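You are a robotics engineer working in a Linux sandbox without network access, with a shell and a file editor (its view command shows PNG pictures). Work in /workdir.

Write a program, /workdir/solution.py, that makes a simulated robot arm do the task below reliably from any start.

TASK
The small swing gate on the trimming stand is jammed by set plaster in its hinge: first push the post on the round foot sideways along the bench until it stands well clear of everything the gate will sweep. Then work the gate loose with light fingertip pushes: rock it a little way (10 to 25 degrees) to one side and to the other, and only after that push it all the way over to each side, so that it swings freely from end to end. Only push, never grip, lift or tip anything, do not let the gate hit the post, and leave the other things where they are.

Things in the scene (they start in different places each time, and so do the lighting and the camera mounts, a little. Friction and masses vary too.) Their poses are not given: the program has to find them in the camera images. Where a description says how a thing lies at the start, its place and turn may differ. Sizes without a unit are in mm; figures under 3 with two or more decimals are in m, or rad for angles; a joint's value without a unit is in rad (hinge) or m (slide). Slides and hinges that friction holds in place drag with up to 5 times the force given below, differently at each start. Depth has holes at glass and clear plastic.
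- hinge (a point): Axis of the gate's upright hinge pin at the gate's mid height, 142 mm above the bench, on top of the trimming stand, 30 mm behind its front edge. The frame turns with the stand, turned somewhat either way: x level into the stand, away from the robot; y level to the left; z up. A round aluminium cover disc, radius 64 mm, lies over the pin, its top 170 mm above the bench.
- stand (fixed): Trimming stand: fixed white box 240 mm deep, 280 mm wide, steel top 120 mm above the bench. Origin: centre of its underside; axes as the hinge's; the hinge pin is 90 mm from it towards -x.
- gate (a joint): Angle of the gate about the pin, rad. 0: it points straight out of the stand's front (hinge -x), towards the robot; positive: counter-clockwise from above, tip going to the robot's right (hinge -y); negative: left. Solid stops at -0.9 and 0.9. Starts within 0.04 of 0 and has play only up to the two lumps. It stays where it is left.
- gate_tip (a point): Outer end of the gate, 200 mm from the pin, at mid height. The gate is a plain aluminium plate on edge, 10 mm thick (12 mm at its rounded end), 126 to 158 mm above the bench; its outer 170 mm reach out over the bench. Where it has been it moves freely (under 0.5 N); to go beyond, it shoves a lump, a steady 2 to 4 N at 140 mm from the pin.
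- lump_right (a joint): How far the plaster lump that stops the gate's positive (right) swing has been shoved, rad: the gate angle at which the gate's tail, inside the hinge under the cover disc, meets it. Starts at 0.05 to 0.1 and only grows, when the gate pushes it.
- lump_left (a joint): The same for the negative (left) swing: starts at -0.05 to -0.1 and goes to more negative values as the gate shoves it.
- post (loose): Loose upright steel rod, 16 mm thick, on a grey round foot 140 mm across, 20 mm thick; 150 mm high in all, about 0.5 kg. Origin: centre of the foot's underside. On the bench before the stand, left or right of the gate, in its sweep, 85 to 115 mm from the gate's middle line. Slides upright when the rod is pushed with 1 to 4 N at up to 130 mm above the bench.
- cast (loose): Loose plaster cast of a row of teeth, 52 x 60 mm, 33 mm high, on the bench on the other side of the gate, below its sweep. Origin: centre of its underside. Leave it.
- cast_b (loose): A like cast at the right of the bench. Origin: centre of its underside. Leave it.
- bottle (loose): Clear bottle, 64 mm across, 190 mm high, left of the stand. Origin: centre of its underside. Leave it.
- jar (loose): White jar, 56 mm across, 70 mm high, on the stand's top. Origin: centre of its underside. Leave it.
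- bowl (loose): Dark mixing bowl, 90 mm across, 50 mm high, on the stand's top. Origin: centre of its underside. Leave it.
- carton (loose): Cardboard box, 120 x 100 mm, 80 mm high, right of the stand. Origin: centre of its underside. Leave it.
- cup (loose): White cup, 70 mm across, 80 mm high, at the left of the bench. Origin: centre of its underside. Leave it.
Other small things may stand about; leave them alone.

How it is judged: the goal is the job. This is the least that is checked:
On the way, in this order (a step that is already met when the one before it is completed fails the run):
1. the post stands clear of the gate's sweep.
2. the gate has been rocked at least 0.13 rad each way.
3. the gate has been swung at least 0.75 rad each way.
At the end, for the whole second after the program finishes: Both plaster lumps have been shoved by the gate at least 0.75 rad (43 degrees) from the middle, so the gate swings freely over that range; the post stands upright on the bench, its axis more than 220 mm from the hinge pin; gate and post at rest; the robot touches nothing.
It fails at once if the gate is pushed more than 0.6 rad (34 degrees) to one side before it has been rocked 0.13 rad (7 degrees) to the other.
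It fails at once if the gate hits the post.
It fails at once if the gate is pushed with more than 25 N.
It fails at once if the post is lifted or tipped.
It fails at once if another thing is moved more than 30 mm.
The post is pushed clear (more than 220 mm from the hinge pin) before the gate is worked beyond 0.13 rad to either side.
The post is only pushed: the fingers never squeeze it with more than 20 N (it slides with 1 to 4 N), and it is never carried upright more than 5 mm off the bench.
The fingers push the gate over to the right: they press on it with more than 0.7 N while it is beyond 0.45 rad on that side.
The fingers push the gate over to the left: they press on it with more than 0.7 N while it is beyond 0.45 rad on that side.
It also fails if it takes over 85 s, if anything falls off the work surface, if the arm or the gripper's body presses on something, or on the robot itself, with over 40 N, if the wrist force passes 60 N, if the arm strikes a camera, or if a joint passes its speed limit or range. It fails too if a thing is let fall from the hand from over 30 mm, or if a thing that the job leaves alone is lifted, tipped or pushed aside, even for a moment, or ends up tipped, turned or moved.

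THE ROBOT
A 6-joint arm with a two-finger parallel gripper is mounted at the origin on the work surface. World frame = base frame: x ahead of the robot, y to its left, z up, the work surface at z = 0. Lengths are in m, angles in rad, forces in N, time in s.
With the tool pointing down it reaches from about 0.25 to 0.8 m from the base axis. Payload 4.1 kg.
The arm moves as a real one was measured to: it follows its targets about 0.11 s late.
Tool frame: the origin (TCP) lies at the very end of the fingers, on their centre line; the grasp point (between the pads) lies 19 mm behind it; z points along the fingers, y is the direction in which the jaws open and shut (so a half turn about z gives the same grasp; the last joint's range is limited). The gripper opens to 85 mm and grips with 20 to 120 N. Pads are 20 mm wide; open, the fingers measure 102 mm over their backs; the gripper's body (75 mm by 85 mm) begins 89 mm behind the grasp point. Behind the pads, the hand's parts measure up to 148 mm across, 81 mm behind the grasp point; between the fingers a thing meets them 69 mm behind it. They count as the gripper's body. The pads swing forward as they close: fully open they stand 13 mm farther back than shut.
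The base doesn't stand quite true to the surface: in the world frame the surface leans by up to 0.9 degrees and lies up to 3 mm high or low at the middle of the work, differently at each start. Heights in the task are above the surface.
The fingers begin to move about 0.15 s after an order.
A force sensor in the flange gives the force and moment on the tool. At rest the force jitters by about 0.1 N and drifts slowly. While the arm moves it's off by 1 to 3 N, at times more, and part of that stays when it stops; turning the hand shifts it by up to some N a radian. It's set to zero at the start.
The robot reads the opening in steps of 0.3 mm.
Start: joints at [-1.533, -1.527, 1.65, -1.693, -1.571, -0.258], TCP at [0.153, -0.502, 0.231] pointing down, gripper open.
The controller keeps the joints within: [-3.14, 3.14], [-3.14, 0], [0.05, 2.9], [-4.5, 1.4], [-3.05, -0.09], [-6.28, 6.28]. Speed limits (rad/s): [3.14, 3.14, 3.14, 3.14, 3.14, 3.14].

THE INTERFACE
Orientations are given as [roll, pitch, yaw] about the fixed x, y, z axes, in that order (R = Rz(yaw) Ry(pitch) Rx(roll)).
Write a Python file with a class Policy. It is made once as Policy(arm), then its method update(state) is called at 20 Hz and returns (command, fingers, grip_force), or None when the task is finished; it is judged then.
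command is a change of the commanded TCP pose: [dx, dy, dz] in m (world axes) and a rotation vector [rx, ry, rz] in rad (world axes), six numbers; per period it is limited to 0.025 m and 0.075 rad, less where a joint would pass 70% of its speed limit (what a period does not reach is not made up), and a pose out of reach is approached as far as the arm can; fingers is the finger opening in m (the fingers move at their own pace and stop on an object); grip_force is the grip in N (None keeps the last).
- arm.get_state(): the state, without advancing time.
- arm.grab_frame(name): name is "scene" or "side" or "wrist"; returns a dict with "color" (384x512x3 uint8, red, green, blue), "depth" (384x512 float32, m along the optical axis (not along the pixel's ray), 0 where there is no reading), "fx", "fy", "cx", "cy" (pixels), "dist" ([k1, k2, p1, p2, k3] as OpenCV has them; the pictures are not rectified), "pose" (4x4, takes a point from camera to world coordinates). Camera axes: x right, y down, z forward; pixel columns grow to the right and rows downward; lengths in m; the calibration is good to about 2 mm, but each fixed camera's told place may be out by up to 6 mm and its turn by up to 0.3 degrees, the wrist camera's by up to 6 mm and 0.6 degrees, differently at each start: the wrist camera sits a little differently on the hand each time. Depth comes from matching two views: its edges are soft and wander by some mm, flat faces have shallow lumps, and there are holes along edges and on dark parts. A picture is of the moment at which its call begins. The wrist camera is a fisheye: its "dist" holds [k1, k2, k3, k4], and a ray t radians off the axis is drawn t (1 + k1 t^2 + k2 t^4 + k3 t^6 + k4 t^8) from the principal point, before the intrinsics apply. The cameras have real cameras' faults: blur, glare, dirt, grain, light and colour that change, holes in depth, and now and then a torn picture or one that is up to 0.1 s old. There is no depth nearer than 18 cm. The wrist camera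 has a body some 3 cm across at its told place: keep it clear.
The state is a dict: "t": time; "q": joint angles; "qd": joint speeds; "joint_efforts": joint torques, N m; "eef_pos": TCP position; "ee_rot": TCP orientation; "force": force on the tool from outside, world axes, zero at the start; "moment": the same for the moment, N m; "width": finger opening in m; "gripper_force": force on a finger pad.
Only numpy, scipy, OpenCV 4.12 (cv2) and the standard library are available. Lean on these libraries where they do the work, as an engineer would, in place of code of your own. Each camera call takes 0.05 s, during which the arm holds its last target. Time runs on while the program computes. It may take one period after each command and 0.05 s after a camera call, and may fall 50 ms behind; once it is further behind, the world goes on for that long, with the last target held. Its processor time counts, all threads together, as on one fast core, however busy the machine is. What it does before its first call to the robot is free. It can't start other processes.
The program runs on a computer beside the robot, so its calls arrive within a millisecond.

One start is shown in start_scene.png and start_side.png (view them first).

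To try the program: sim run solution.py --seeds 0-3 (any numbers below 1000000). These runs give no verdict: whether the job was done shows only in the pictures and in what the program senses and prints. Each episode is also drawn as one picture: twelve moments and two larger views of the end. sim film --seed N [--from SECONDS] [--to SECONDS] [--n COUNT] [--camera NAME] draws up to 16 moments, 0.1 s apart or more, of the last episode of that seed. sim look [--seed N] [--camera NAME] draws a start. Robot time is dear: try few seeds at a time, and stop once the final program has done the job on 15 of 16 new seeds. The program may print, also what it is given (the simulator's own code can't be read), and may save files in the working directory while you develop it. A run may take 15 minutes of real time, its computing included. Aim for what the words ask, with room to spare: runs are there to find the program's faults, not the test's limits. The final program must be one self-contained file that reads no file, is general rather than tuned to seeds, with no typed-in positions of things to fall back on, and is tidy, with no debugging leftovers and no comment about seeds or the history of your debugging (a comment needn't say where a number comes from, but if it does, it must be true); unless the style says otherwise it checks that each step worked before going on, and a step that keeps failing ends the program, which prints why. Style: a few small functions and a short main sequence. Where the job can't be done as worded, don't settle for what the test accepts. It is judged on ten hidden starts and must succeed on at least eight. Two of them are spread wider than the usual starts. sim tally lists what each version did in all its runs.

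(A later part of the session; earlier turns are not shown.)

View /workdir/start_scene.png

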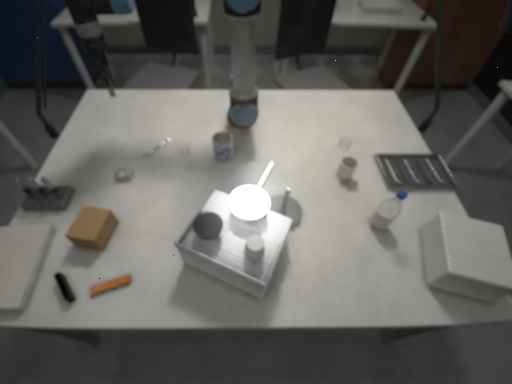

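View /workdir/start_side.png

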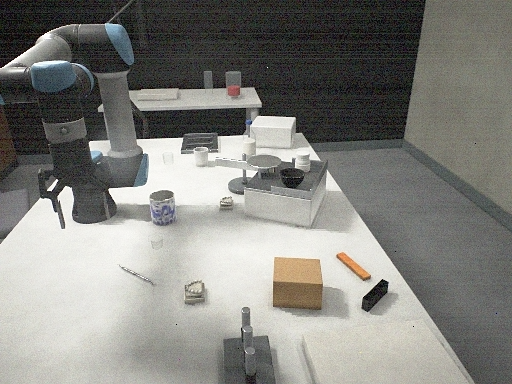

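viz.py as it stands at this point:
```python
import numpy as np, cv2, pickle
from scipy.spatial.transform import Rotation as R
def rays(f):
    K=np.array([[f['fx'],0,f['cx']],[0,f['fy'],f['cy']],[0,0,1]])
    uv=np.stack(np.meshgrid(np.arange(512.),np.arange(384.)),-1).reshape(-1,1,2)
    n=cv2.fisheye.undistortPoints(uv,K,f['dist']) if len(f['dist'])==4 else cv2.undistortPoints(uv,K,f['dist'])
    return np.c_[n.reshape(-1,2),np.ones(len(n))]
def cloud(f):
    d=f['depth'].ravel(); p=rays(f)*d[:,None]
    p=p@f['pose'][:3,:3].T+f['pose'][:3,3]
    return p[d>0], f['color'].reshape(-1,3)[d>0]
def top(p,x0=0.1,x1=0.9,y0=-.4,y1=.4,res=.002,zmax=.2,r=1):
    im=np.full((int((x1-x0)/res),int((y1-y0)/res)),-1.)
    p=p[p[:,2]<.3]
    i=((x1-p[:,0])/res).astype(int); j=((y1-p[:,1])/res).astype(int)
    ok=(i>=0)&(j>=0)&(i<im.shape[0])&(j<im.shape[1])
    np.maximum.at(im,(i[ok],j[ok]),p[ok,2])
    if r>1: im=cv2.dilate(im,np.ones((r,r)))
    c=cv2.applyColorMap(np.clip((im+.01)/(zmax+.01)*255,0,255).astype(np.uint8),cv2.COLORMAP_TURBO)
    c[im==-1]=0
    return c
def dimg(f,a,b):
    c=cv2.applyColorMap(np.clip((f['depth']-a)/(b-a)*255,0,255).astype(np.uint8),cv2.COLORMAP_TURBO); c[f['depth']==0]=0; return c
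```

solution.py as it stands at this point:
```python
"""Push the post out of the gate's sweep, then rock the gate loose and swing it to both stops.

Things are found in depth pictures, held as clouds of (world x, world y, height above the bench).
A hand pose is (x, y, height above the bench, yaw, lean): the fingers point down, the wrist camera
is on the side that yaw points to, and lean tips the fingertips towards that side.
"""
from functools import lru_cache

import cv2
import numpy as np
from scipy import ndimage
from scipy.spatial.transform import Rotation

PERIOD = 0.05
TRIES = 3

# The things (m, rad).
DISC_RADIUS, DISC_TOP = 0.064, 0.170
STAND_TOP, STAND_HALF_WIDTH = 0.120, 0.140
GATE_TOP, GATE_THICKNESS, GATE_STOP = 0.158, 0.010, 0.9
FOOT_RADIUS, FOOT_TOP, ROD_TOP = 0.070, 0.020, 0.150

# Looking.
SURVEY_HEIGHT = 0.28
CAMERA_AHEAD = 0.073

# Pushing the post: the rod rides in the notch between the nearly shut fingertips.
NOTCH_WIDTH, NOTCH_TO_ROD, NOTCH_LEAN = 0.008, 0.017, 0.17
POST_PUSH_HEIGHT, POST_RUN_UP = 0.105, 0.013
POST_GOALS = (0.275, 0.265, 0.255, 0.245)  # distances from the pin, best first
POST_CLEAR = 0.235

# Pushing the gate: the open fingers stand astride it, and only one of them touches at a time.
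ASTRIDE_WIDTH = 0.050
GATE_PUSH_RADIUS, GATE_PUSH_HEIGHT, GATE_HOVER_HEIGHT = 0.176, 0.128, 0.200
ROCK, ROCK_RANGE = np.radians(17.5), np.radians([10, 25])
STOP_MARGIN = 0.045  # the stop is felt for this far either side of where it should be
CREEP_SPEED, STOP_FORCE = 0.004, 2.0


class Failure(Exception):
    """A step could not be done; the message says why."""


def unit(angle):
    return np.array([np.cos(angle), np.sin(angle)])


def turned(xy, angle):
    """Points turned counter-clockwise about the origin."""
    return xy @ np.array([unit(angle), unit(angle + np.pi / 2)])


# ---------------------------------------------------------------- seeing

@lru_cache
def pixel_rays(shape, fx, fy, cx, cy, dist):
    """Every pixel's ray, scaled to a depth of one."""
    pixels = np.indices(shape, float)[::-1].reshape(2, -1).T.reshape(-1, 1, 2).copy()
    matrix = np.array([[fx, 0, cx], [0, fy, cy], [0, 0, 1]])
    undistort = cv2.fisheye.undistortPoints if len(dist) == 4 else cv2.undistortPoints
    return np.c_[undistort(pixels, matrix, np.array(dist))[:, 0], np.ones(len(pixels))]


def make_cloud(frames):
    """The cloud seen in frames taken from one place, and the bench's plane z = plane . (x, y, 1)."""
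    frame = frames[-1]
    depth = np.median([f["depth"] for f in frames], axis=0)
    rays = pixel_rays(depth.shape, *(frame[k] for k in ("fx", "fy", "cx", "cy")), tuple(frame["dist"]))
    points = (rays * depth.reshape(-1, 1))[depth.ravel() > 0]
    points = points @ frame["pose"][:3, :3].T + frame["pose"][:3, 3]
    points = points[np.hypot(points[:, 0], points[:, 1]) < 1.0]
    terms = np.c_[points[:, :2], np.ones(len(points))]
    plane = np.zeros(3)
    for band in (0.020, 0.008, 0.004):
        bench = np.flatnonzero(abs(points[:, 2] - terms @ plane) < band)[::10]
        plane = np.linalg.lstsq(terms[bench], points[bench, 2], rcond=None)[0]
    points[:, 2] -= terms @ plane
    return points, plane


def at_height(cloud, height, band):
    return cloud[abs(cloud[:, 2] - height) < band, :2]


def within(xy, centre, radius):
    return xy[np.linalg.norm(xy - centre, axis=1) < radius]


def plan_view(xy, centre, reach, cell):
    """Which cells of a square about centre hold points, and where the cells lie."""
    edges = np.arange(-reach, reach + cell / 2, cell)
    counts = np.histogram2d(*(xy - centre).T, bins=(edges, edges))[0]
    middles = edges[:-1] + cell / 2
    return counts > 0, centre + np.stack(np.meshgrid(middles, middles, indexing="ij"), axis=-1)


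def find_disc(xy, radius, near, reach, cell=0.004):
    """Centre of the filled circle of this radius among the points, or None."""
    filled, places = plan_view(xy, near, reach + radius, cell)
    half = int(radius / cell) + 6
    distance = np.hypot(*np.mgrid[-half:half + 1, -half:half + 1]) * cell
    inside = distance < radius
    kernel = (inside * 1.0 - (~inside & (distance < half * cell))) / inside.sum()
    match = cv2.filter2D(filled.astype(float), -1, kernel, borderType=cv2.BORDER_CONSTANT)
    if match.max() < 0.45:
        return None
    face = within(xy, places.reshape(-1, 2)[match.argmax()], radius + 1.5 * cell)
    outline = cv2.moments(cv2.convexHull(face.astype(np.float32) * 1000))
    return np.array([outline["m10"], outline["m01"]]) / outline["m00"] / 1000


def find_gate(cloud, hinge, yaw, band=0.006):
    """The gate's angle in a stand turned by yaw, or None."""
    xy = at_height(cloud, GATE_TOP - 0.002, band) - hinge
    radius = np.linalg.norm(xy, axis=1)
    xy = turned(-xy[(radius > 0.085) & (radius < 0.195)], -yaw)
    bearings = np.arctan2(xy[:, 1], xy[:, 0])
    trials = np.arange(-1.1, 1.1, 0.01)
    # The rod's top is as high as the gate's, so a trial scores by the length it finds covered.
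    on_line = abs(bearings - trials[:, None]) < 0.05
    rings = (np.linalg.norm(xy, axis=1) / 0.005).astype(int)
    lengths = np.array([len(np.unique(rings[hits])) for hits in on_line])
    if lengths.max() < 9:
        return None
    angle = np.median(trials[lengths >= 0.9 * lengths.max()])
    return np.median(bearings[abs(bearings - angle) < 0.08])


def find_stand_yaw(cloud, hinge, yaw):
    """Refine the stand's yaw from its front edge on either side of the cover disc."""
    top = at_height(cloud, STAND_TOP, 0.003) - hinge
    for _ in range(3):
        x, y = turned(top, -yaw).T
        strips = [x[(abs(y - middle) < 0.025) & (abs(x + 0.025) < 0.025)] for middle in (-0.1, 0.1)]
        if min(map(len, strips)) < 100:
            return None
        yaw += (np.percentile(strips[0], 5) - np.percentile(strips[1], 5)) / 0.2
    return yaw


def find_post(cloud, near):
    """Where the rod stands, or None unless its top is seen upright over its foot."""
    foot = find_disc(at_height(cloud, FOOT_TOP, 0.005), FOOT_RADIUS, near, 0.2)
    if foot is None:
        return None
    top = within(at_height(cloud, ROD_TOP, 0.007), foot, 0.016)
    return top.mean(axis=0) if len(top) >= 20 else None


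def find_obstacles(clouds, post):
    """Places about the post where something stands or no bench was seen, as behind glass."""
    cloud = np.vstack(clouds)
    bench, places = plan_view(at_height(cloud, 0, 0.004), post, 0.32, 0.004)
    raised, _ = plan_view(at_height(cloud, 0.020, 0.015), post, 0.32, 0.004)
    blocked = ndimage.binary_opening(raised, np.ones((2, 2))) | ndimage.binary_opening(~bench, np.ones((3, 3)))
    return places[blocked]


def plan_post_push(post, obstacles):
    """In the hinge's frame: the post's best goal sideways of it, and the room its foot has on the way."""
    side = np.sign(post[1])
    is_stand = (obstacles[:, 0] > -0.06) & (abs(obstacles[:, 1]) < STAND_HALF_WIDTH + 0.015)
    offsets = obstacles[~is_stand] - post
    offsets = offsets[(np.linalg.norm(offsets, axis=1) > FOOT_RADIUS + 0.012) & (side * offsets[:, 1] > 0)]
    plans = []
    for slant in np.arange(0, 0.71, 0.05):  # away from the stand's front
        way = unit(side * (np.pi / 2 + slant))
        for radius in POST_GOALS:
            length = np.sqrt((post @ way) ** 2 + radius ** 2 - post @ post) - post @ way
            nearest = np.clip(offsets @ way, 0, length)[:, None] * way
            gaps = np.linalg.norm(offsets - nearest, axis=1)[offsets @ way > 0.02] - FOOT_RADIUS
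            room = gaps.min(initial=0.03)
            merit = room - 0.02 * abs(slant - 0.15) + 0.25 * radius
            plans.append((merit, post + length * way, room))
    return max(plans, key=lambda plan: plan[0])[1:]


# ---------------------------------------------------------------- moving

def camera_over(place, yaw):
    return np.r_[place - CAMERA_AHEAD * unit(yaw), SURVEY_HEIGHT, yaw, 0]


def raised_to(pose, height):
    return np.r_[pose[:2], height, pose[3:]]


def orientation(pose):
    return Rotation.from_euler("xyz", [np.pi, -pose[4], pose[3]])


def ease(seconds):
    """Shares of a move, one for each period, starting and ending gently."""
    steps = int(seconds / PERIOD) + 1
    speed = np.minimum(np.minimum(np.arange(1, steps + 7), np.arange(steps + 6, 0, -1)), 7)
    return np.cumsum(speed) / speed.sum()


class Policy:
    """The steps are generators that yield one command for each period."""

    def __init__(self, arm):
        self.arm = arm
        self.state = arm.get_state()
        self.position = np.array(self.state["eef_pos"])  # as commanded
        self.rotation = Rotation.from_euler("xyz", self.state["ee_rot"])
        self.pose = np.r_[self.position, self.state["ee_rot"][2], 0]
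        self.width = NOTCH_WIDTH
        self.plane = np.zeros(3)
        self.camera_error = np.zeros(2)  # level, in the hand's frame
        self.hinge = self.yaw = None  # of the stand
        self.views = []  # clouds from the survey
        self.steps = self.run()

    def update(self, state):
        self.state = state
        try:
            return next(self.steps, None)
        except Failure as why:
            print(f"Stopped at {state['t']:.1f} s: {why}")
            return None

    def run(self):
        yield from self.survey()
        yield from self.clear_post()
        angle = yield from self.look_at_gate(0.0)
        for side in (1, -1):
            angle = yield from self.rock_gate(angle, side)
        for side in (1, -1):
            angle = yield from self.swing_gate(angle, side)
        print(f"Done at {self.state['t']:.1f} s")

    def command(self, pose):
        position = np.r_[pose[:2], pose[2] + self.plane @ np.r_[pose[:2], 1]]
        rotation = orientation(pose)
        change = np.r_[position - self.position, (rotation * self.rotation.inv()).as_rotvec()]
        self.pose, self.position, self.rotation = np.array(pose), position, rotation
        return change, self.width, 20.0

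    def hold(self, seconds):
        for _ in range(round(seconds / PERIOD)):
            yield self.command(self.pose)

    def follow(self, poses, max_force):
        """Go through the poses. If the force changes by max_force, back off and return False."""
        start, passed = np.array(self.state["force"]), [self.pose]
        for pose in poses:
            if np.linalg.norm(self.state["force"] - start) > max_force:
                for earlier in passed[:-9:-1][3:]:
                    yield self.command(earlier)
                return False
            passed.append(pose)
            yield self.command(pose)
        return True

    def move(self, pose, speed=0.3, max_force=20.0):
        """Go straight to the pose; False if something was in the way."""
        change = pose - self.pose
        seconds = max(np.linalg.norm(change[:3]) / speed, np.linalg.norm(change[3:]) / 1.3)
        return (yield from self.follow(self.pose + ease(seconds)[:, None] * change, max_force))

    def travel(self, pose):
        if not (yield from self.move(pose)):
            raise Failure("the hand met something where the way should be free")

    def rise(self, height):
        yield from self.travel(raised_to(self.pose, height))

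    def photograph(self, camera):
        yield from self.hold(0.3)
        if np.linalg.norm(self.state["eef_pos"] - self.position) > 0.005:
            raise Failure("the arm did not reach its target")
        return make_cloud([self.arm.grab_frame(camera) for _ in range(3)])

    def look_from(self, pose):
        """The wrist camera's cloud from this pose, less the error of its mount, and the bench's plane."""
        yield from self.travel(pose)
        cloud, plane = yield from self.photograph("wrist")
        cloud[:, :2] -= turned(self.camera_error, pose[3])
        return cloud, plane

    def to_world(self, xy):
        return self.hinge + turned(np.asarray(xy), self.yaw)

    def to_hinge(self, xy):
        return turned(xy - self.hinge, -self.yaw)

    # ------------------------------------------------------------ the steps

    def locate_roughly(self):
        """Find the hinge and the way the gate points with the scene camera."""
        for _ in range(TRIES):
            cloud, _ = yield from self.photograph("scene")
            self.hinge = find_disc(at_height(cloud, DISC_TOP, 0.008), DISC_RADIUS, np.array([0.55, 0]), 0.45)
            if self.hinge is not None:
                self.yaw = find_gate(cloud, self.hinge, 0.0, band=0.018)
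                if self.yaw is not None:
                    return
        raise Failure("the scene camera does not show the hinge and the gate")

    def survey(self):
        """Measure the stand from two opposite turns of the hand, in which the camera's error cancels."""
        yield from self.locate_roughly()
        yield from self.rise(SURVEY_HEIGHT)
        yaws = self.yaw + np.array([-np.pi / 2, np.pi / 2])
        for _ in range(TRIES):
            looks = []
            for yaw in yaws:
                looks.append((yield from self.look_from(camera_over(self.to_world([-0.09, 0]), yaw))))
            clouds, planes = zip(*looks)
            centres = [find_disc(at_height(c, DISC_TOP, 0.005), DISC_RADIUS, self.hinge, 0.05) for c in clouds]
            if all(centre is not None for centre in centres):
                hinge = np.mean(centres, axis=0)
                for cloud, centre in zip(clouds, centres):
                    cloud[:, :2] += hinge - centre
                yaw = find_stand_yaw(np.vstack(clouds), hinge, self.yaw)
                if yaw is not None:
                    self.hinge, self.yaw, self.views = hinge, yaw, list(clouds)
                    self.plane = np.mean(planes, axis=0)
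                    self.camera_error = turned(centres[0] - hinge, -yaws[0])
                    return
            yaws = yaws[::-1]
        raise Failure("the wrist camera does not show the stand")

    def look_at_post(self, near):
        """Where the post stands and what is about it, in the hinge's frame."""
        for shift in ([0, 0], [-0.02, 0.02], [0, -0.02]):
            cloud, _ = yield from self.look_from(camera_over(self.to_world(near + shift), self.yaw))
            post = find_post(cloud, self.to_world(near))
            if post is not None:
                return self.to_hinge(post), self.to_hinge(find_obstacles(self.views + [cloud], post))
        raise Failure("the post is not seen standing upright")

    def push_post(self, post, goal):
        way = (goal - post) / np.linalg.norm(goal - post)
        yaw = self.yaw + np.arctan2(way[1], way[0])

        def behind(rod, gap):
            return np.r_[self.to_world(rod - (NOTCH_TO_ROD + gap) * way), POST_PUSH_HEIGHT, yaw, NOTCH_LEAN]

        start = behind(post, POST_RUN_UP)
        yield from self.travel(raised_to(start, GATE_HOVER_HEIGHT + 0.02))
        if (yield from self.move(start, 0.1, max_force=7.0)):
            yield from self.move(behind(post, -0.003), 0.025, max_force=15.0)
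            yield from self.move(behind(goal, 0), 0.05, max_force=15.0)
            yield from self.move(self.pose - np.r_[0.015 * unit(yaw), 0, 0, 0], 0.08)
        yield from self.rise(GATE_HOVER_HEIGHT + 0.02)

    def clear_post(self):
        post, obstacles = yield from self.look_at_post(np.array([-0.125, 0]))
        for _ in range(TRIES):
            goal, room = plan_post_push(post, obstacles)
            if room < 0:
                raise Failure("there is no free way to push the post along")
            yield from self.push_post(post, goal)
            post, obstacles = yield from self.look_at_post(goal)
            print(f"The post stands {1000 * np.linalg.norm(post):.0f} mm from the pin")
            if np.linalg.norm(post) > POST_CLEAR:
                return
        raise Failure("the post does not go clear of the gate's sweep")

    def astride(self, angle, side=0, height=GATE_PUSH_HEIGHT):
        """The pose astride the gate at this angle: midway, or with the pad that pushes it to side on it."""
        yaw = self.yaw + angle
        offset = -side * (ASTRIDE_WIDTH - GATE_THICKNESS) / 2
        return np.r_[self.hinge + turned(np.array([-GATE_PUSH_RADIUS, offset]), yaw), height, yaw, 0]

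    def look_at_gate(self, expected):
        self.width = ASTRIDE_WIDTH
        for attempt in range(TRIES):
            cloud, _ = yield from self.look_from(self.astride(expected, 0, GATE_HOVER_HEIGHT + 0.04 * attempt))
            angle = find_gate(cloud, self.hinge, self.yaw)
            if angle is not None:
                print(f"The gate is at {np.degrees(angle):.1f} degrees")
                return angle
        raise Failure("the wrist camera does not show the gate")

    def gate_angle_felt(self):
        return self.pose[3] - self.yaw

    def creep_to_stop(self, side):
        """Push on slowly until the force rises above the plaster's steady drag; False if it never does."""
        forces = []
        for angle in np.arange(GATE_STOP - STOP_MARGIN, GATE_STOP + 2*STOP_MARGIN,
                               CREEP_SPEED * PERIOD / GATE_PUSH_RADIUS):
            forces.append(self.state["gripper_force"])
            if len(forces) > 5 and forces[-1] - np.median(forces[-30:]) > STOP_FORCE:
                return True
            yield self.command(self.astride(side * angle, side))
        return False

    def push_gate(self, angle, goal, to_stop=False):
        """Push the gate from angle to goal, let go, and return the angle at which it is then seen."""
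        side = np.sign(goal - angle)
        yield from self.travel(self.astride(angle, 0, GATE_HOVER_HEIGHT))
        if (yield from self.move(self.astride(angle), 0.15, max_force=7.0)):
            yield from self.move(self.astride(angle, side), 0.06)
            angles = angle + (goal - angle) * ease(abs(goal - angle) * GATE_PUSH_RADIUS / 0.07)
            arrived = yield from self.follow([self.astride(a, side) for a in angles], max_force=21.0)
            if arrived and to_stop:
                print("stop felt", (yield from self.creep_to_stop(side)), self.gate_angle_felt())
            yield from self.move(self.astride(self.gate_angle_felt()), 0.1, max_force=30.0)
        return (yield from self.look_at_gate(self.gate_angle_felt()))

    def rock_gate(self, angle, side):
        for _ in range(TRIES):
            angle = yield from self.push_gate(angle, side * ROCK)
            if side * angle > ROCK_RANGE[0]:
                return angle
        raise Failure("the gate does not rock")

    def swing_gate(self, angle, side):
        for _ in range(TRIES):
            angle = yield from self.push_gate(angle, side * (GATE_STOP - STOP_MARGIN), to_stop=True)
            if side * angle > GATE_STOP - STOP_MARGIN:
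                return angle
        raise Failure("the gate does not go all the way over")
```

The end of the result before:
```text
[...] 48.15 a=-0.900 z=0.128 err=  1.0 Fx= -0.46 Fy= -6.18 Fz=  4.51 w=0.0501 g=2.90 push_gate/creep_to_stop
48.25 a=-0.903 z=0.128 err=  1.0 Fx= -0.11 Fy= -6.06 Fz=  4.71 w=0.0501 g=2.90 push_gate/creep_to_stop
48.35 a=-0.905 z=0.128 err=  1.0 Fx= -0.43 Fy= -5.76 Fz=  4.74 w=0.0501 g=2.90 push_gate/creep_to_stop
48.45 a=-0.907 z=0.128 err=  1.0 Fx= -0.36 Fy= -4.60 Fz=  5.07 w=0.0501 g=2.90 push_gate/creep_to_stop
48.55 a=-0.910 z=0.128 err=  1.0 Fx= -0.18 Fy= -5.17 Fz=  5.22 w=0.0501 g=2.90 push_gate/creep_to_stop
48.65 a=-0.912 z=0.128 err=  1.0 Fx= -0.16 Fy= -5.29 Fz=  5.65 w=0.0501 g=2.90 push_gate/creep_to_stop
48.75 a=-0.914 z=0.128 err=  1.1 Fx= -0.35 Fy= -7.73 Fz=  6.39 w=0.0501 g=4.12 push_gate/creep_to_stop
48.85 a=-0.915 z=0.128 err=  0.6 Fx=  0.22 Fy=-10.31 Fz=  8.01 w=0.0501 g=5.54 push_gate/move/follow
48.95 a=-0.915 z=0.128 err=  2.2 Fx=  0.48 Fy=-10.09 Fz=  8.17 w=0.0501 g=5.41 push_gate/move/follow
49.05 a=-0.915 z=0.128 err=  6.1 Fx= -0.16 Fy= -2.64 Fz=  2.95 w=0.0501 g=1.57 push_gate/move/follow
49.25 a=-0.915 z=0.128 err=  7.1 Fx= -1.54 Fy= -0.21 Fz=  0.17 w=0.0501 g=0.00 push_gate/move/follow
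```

```bash
cd /workdir; python3 - <<'E'
s=open('solution.py').read()
def rep(a,b):
    global s
    assert s.count(a)==1,a
    s=s.replace(a,b)
rep("GATE_TOP, GATE_THICKNESS, GATE_STOP = 0.158, 0.010, 0.9","GATE_TOP, GATE_END_THICKNESS, GATE_STOP = 0.158, 0.012, 0.9")
rep("ASTRIDE_WIDTH - GATE_THICKNESS","ASTRIDE_WIDTH - GATE_END_THICKNESS")
rep("0.176, 0.128, 0.200","0.191, 0.128, 0.200")
rep("ROCK, ROCK_RANGE = np.radians(17.5), np.radians([10, 25])","ROCK, LEAST_ROCK = np.radians([18, 12])")
rep("ROCK_RANGE[0]","LEAST_ROCK")
rep("""STOP_MARGIN = 0.045  # the stop is felt for this far either side of where it should be
CREEP_SPEED, STOP_FORCE = 0.004, 2.0""","""CREEP_FROM, CREEP_TO, CREEP_SPEED = GATE_STOP - 0.035, GATE_STOP + 0.07, 0.003
STOP_FORCE = 0.4  # the rise in the pad force reading that tells the stop""")
rep("POST_PUSH_HEIGHT, POST_RUN_UP = 0.105, 0.013","POST_PUSH_HEIGHT, POST_HOVER_HEIGHT, POST_RUN_UP = 0.105, 0.220, 0.013")
s=s.replace("GATE_HOVER_HEIGHT + 0.02)","POST_HOVER_HEIGHT)")
rep("""        change = np.r_[position - self.position, (rotation * self.rotation.inv()).as_rotvec()]
        self.pose, self.position, self.rotation = np.array(pose), position, rotation
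        return change, self.width, 20.0
""","""        shift = capped(position - self.position, 0.024)
        turn = capped((orientation(pose) * self.rotation.inv()).as_rotvec(), 0.072)
        self.pose = pose
        self.position, self.rotation = self.position + shift, Rotation.from_rotvec(turn) * self.rotation
        return np.r_[shift, turn], self.width, 20.0
""")
rep("""        rotation = orientation(pose)
""","")
rep('''def ease(seconds):''','''def capped(vector, most):
    return vector * most / max(np.linalg.norm(vector), most)


def ease(seconds):''')
rep("""                for earlier in passed[:-9:-1][3:]:
                    yield self.command(earlier)
""","""                for _ in range(6):
                    yield self.command(passed[-6:][0])
""")
rep("""        self.state = arm.get_state()
        self.position = np.array(self.state["eef_pos"])  # as commanded
        self.rotation = Rotation.from_euler("xyz", self.state["ee_rot"])
""","""        self.state = arm.get_state()
        self.position, self.rotation = tool_frame(self.state)  # as commanded
""")
rep("""        if np.linalg.norm(self.state["eef_pos"] - self.position) > 0.005:
            raise Failure("the arm did not reach its target")
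""","""        self.position, self.rotation = tool_frame(self.state)  # at rest, the arm is where it is commanded
""")
rep('''def capped(''','''def tool_frame(state):
    return np.array(state["eef_pos"]), Rotation.from_euler("xyz", state["ee_rot"])


def capped(''')
rep("""    def hold(self, seconds):
        for _ in range(round(seconds / PERIOD)):
            yield self.command(self.pose)
""","""    def hold(self, pose, seconds):
        for _ in range(round(seconds / PERIOD)):
            yield self.command(pose)
""")
rep("""                for _ in range(6):
                    yield self.command(passed[-6:][0])
""","""                yield from self.hold(passed[-6:][0], 0.3)
""")
rep("self.hold(0.3)","self.hold(self.pose, 0.35)")
rep("""            yield from self.move(behind(post, -0.003), 0.025, max_force=15.0)
            yield from self.move(behind(goal, 0), 0.05, max_force=15.0)
""","""            if (yield from self.move(behind(post, -0.003), 0.025, max_force=12.0)):
                yield from self.move(behind(goal, 0), 0.05, max_force=12.0)
""")
rep("self.look_at_post(goal)","self.look_at_post((post + goal) / 2)")
a=s.index("    def gate_angle_felt")
s=s[:a]+'''    def hand_angle(self):
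        return self.pose[3] - self.yaw

    def creep_to_stop(self, side):
        """Push on slowly until the pad's force rises above the plaster's steady drag."""
        forces = []
        for angle in np.arange(CREEP_FROM, CREEP_TO, CREEP_SPEED * PERIOD / GATE_PUSH_RADIUS):
            forces.append(self.state["gripper_force"])
            if forces[-1] > np.median(forces) + STOP_FORCE:
                return
            yield self.command(self.astride(side * angle, side))

    def push_gate(self, angle, goal, to_stop=False):
        """Push the gate from angle to goal, draw back, and return the angle at which it is then seen."""
        side = np.sign(goal - angle)
        yield from self.travel(self.astride(angle, 0, GATE_HOVER_HEIGHT))
        if (yield from self.move(self.astride(angle), 0.12, max_force=7.0)):
            yield from self.move(self.astride(angle, side), 0.06)
            angles = angle + (goal - angle) * ease(abs(goal - angle) * GATE_PUSH_RADIUS / 0.07)
            arrived = yield from self.follow([self.astride(a, side) for a in angles], max_force=24.0)
            if arrived and to_stop:
                yield from self.creep_to_stop(side)
            yield from self.move(self.astride(self.hand_angle()), 0.1, max_force=np.inf)
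        yield from self.rise(GATE_HOVER_HEIGHT)
        return (yield from self.look_at_gate(self.hand_angle()))

    def rock_gate(self, angle, side):
        for _ in range(TRIES):
            angle = yield from self.push_gate(angle, side * ROCK)
            if side * angle > LEAST_ROCK:
                return angle
        raise Failure("the gate does not rock")

    def swing_gate(self, angle, side):
        for _ in range(TRIES):
            angle = yield from self.push_gate(angle, side * CREEP_FROM, to_stop=True)
            if side * angle > CREEP_FROM:
                return angle
        raise Failure("the gate does not go all the way over")
'''
rep("""        yield from self.rise(GATE_HOVER_HEIGHT)
        return""","        return")
open('solution.py','w').write(s)
E
cat >> tail.py <<'E'
            L=s.log
            def seg(n): return [l for l in L if n in l[3]]
            cr=seg('creep_to_stop')
            ends=[a for a,b in zip(L,L[1:]) if 'creep_to_stop' in a[3] and 'creep_to_stop' not in b[3]]
            print('stops at',[round(e[1][3]-s.yaw,3) for e in ends],'drag',cr and round(2*np.median([l[0]['gripper_force'] for l in cr]),1),'gate peak',round(2*max([l[0]['gripper_force'] for l in seg('push_gate')]+[0]),1),'post pad',round(max([l[0]['gripper_force'] for l in seg('push_post')]+[0]),2))
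E
python3 - <<'E'
s=open('/workdir/tail.py').read()
s=s.replace("        return r\n","")+"        return r\n"
s+='''
_plan=plan_post_push
def plan_post_push(p,o):
    r=_plan(p,o); print('post',p.round(3),'goal',r[0].round(3),'room',round(r[1],3)); return r
'''
open('/workdir/tail.py','w').write(s)
E
cat solution.py tail.py > dev.py; sim run dev.py --seeds 0-3
```

```text
seed 0: ran (11.05 s)
  peaks (forces smoothed over 0.04 s; joint_speed as a share of its limit): {'wrist_N': 1.1, 'joint_speed': 0.46}
  printed:
    post [-0.119 -0.086] goal [-0.203 -0.185] room -0.002
    Stopped at 9.6 s: there is no free way to push the post along
    data/r5.pkl [0.62762762 0.07635464] -0.358429087290453 [-2.80612260e-03  6.74772473e-05] [-0.00279706  0.00427151  0.00730613]
    stops at [] drag [] gate peak 0 post pad 0
seed 1: ran (53.25 s)
  peaks (forces smoothed over 0.04 s; joint_speed as a share of its limit): {'wrist_N': 8.97, 'joint_speed': 0.45}
  printed:
    post [-0.12  -0.113] goal [-0.139 -0.237] room 0.03
    The post stands 273 mm from the pin
    The gate is at 0.0 degrees
    The gate is at 17.1 degrees
    The gate is at -17.1 degrees
    The gate is at 50.9 degrees
    The gate is at -51.2 degrees
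    Done at 51.8 s
    data/r8.pkl [ 0.62957146 -0.05483211] -0.10134414274862755 [-0.00189177  0.00488166] [-0.01607342 -0.00401812  0.00881332]
    stops at [np.float64(0.904), np.float64(-0.907)] drag 5.1 gate peak 8.1 post pad 0.64
seed 2: ran (54.0 s)
  peaks (forces smoothed over 0.04 s; joint_speed as a share of its limit): {'wrist_N': 9.87, 'joint_speed': 0.44}
  printed:
    post [-0.123 -0.094] goal [-0.144 -0.234] room 0.03
    The post stands 274 mm from the pin
    The gate is at 0.1 degrees
    The gate is at 16.7 degrees
    The gate is at -17.3 degrees
    The gate is at 50.6 degrees
    The gate is at -51.4 degrees
    Done at 52.5 s
    data/r7.pkl [0.62251247 0.01106357] -0.19995028992420794 [-0.00361393 -0.00160049] [-0.00039457  0.00656061 -0.00211126]
    stops at [np.float64(0.907), np.float64(-0.906)] drag 5.4 gate peak 8.1 post pad 0.78
seed 3: ran (53.2 s)
  peaks (forces smoothed over 0.04 s; joint_speed as a share of its limit): {'wrist_N': 8.13, 'joint_speed': 0.45}
  printed:
    post [-0.118 -0.111] goal [-0.169 -0.178] room 0.03
    The post stands 244 mm from the pin
    The gate is at 1.1 degrees
    The gate is at 17.1 degrees
    The gate is at -17.2 degrees
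    The gate is at 51.1 degrees
    The gate is at -51.2 degrees
    Done at 51.8 s
    data/r6.pkl [ 0.60284661 -0.13803963] 0.07378009855202697 [0.00064184 0.00088679] [ 0.01087406  0.00161505 -0.00689658]
    stops at [np.float64(0.908), np.float64(-0.908)] drag 5.1 gate peak 7.8 post pad 0.84
seed 0 drawn, picture: /workdir/pics/film_11_0.png
seed 1 drawn, picture: /workdir/pics/film_11_1.png
seed 2 drawn, picture: /workdir/pics/film_11_2.png
seed 3 drawn, picture: /workdir/pics/film_11_3.png
4 run
```

```bash
cd /workdir; cat > obs.py <<'E'
from viz import *
import solution as S, sys
rows=[]
for n in sys.argv[1:]:
    D=pickle.load(open(f'data/{n}.pkl','rb')); H,y=D['hinge'],D['yaw']
    W=[f for k,f in D['frames'] if k=='wrist']
    cs=[S.make_cloud(W[i:i+3])[0] for i in (0,3,6)]
    ce=[S.find_disc(S.at_height(cs[i],.17,.005),.064,H,.05) for i in (0,1)]
    e=S.turned(ce[0]-H,-(y-np.pi/2))
    for c,a in zip(cs,(-np.pi/2,np.pi/2,0)): c[:,:2]-=S.turned(e,y+a)
    p=S.find_post(cs[2],H+S.turned(np.array([-.125,0]),y))
    ob=S.find_obstacles(cs,p); ph=S.turned(p-H,-y); obh=S.turned(ob-H,-y)
    g,room=S.plan_post_push(ph,obh); print(n,g,room)
    im=np.full((576,900,3),255,np.uint8); px=lambda q:(int(450-q[1]*1000),int(100-q[0]*1000))
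    for o in obh: cv2.circle(im,px(o),2,(0,0,0),-1)
    cv2.circle(im,px(ph),70,(0,0,255),2); cv2.circle(im,px(g),70,(0,200,0),2); cv2.circle(im,px([0,0]),200,(255,0,0),1)
    rows.append(np.hstack([im,cv2.resize(W[6]['color'][...,::-1],None,fx=1.5,fy=1.5)]))
cv2.imwrite('m.png',np.vstack(rows))
E
python3 obs.py r5 r6
```

View /workdir/m.png

```text
r5 [-0.20324614 -0.1852458 ] -0.0016883426880544977
r6 [-0.16880306 -0.17756838] 0.029821093402295537
```

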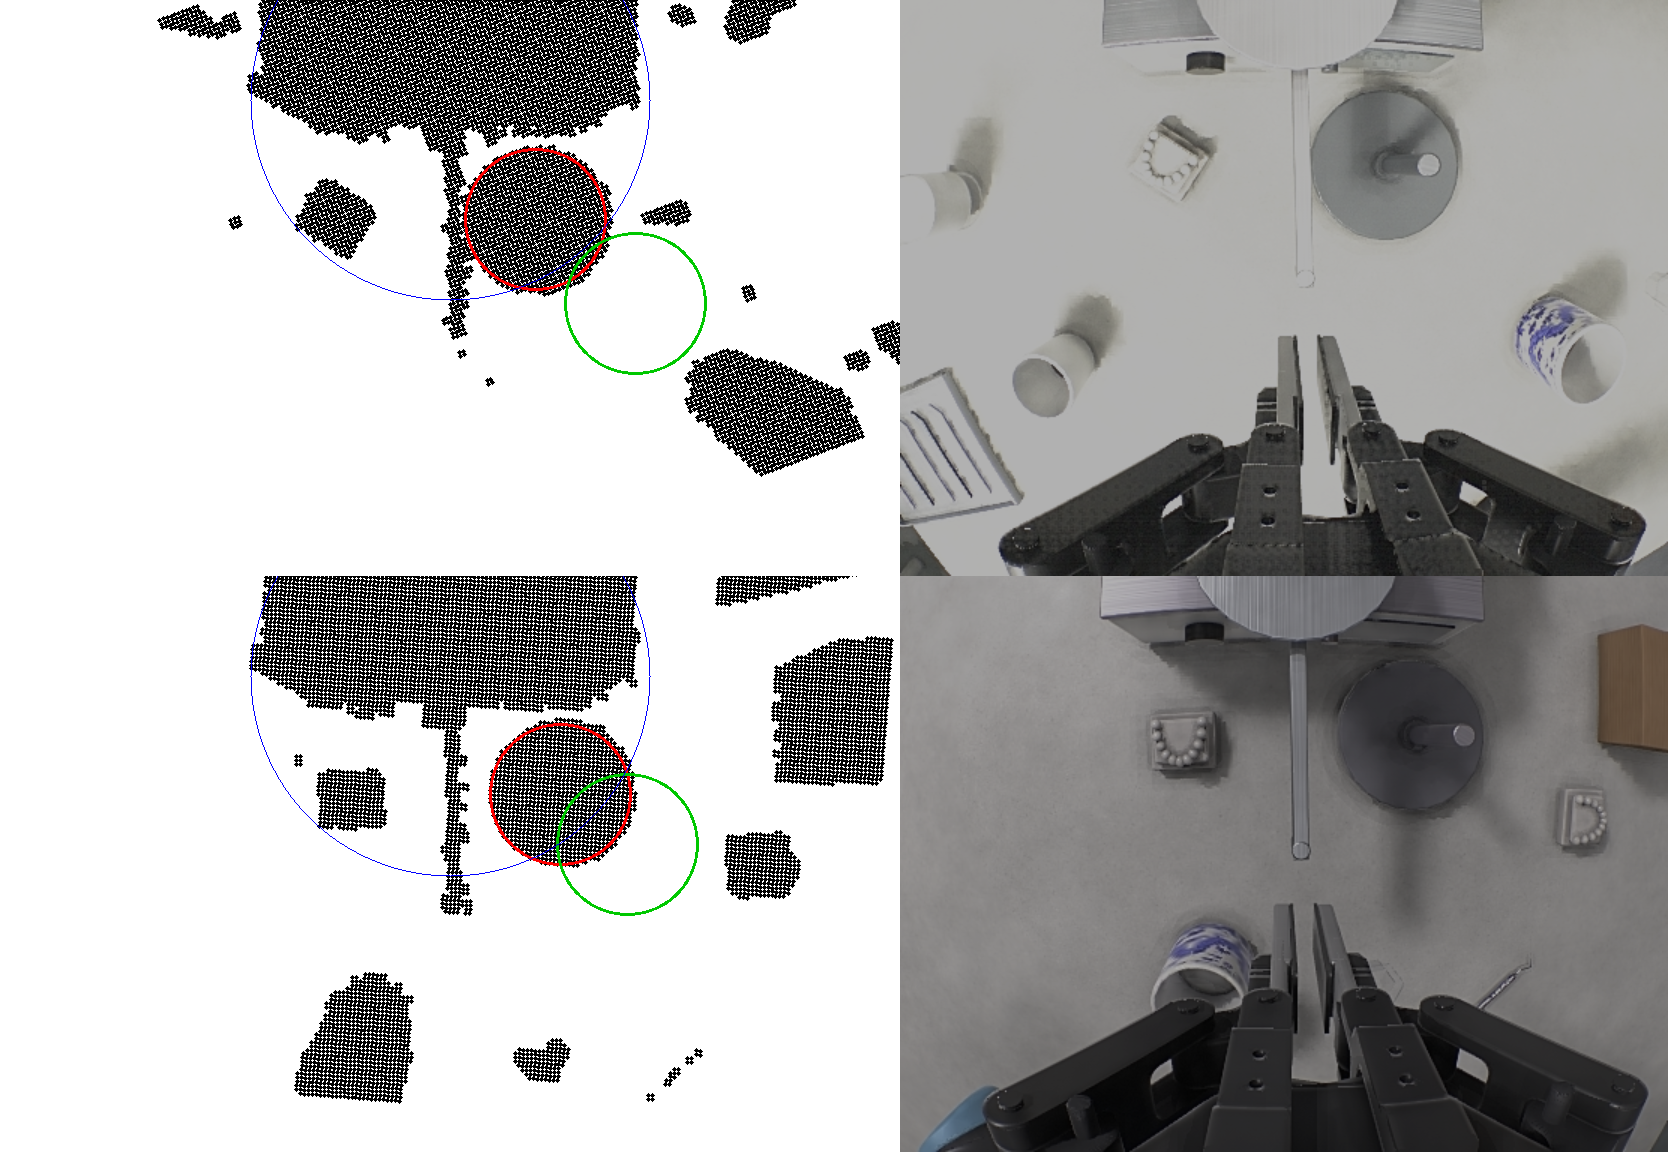

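```bash
cd /workdir; python3 -c "
from viz import *
D=pickle.load(open('data/r5.pkl','rb'))
W=[f for k,f in D['frames'] if k=='wrist'];Sc=[f for k,f in D['frames'] if k=='scene']
cv2.imwrite('m.png',np.vstack([np.hstack([dimg(W[i],.25,.55) for i in (0,3,6)]),np.hstack([dimg(W[7],.25,.55),dimg(W[8],.25,.55),dimg(Sc[0],.6,1.6)]),np.hstack([W[0]['color'],W[3]['color'],Sc[0]['color']])[...,::-1]]))"
```

View /workdir/m.png

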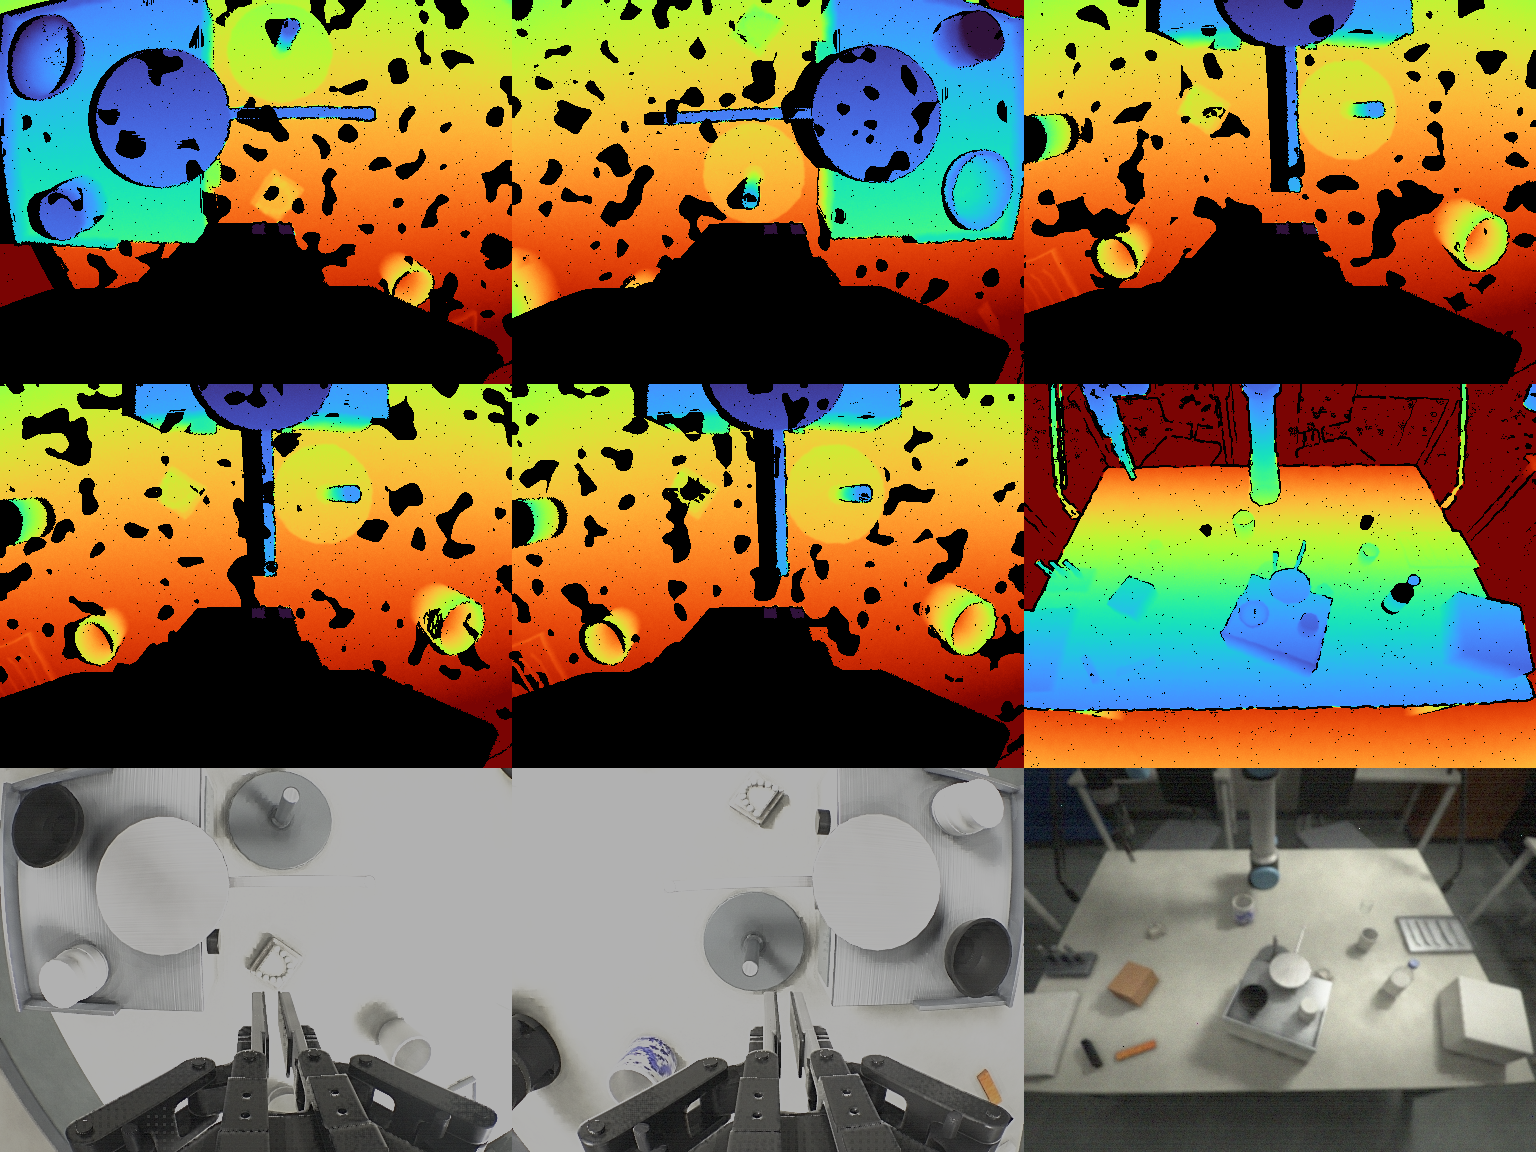

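```bash
cd /workdir; python3 - <<'E'
s=open('solution.py').read()
def rep(a,b):
    global s
    assert s.count(a)==1,a
    s=s.replace(a,b)
rep('''    depth = np.median([f["depth"] for f in frames], axis=0)
''','''    depths = np.sort([f["depth"] for f in frames], axis=0)  # holes first
    middle = len(frames) - 1 - np.count_nonzero(depths, axis=0) // 2
    depth = np.take_along_axis(depths, middle[None], axis=0)[0]  # the median of the readings there are
''')
rep("for _ in range(3)])\n\n    def look_from","for _ in range(FRAMES)])\n\n    def look_from")
rep("SURVEY_HEIGHT = 0.28\n","FRAMES = 5  # for each look: the holes that glare makes differ from frame to frame\nSURVEY_HEIGHT = 0.28\n")
rep('''                if self.yaw is not None:
                    return
''','''                if self.yaw is not None:
                    self.views.append(cloud[abs(cloud[:, 2]) < 0.004])  # too coarse for more than free bench
                    return
''')
rep('''                    self.hinge, self.yaw, self.views = hinge, yaw, list(clouds)
''','''                    self.hinge, self.yaw = hinge, yaw
                    self.views += clouds
''')
rep("gaps.min(initial=0.03)","gaps.min(initial=0.025)")
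rep("room - 0.02 * abs(slant - 0.15) + 0.25 * radius","room - 0.02 * abs(slant - 0.15) + 0.3 * radius")
open('solution.py','w').write(s)
s=open('obs.py').read()
s=s.replace("cs=[S.make_cloud(W[i:i+3])[0] for i in (0,3,6)]","Sc=[f for k,f in D['frames'] if k=='scene']; N=len(Sc); sc=S.make_cloud(Sc)[0]; cs=[S.make_cloud(W[i*N:i*N+N])[0] for i in (0,1,2)]").replace("find_obstacles(cs,","find_obstacles(cs+[sc[abs(sc[:,2])<.004]],").replace("W[6]","W[2*N]")
open('obs.py','w').write(s)
E
python3 obs.py r5 r6 r4
```

View /workdir/m.png

```text
r5 [-0.14193328 -0.23554181] 0.025
r6 [-0.16248731 -0.18336541] 0.02457209074314906
r4 [-0.1379599  -0.23789087] 0.025
```

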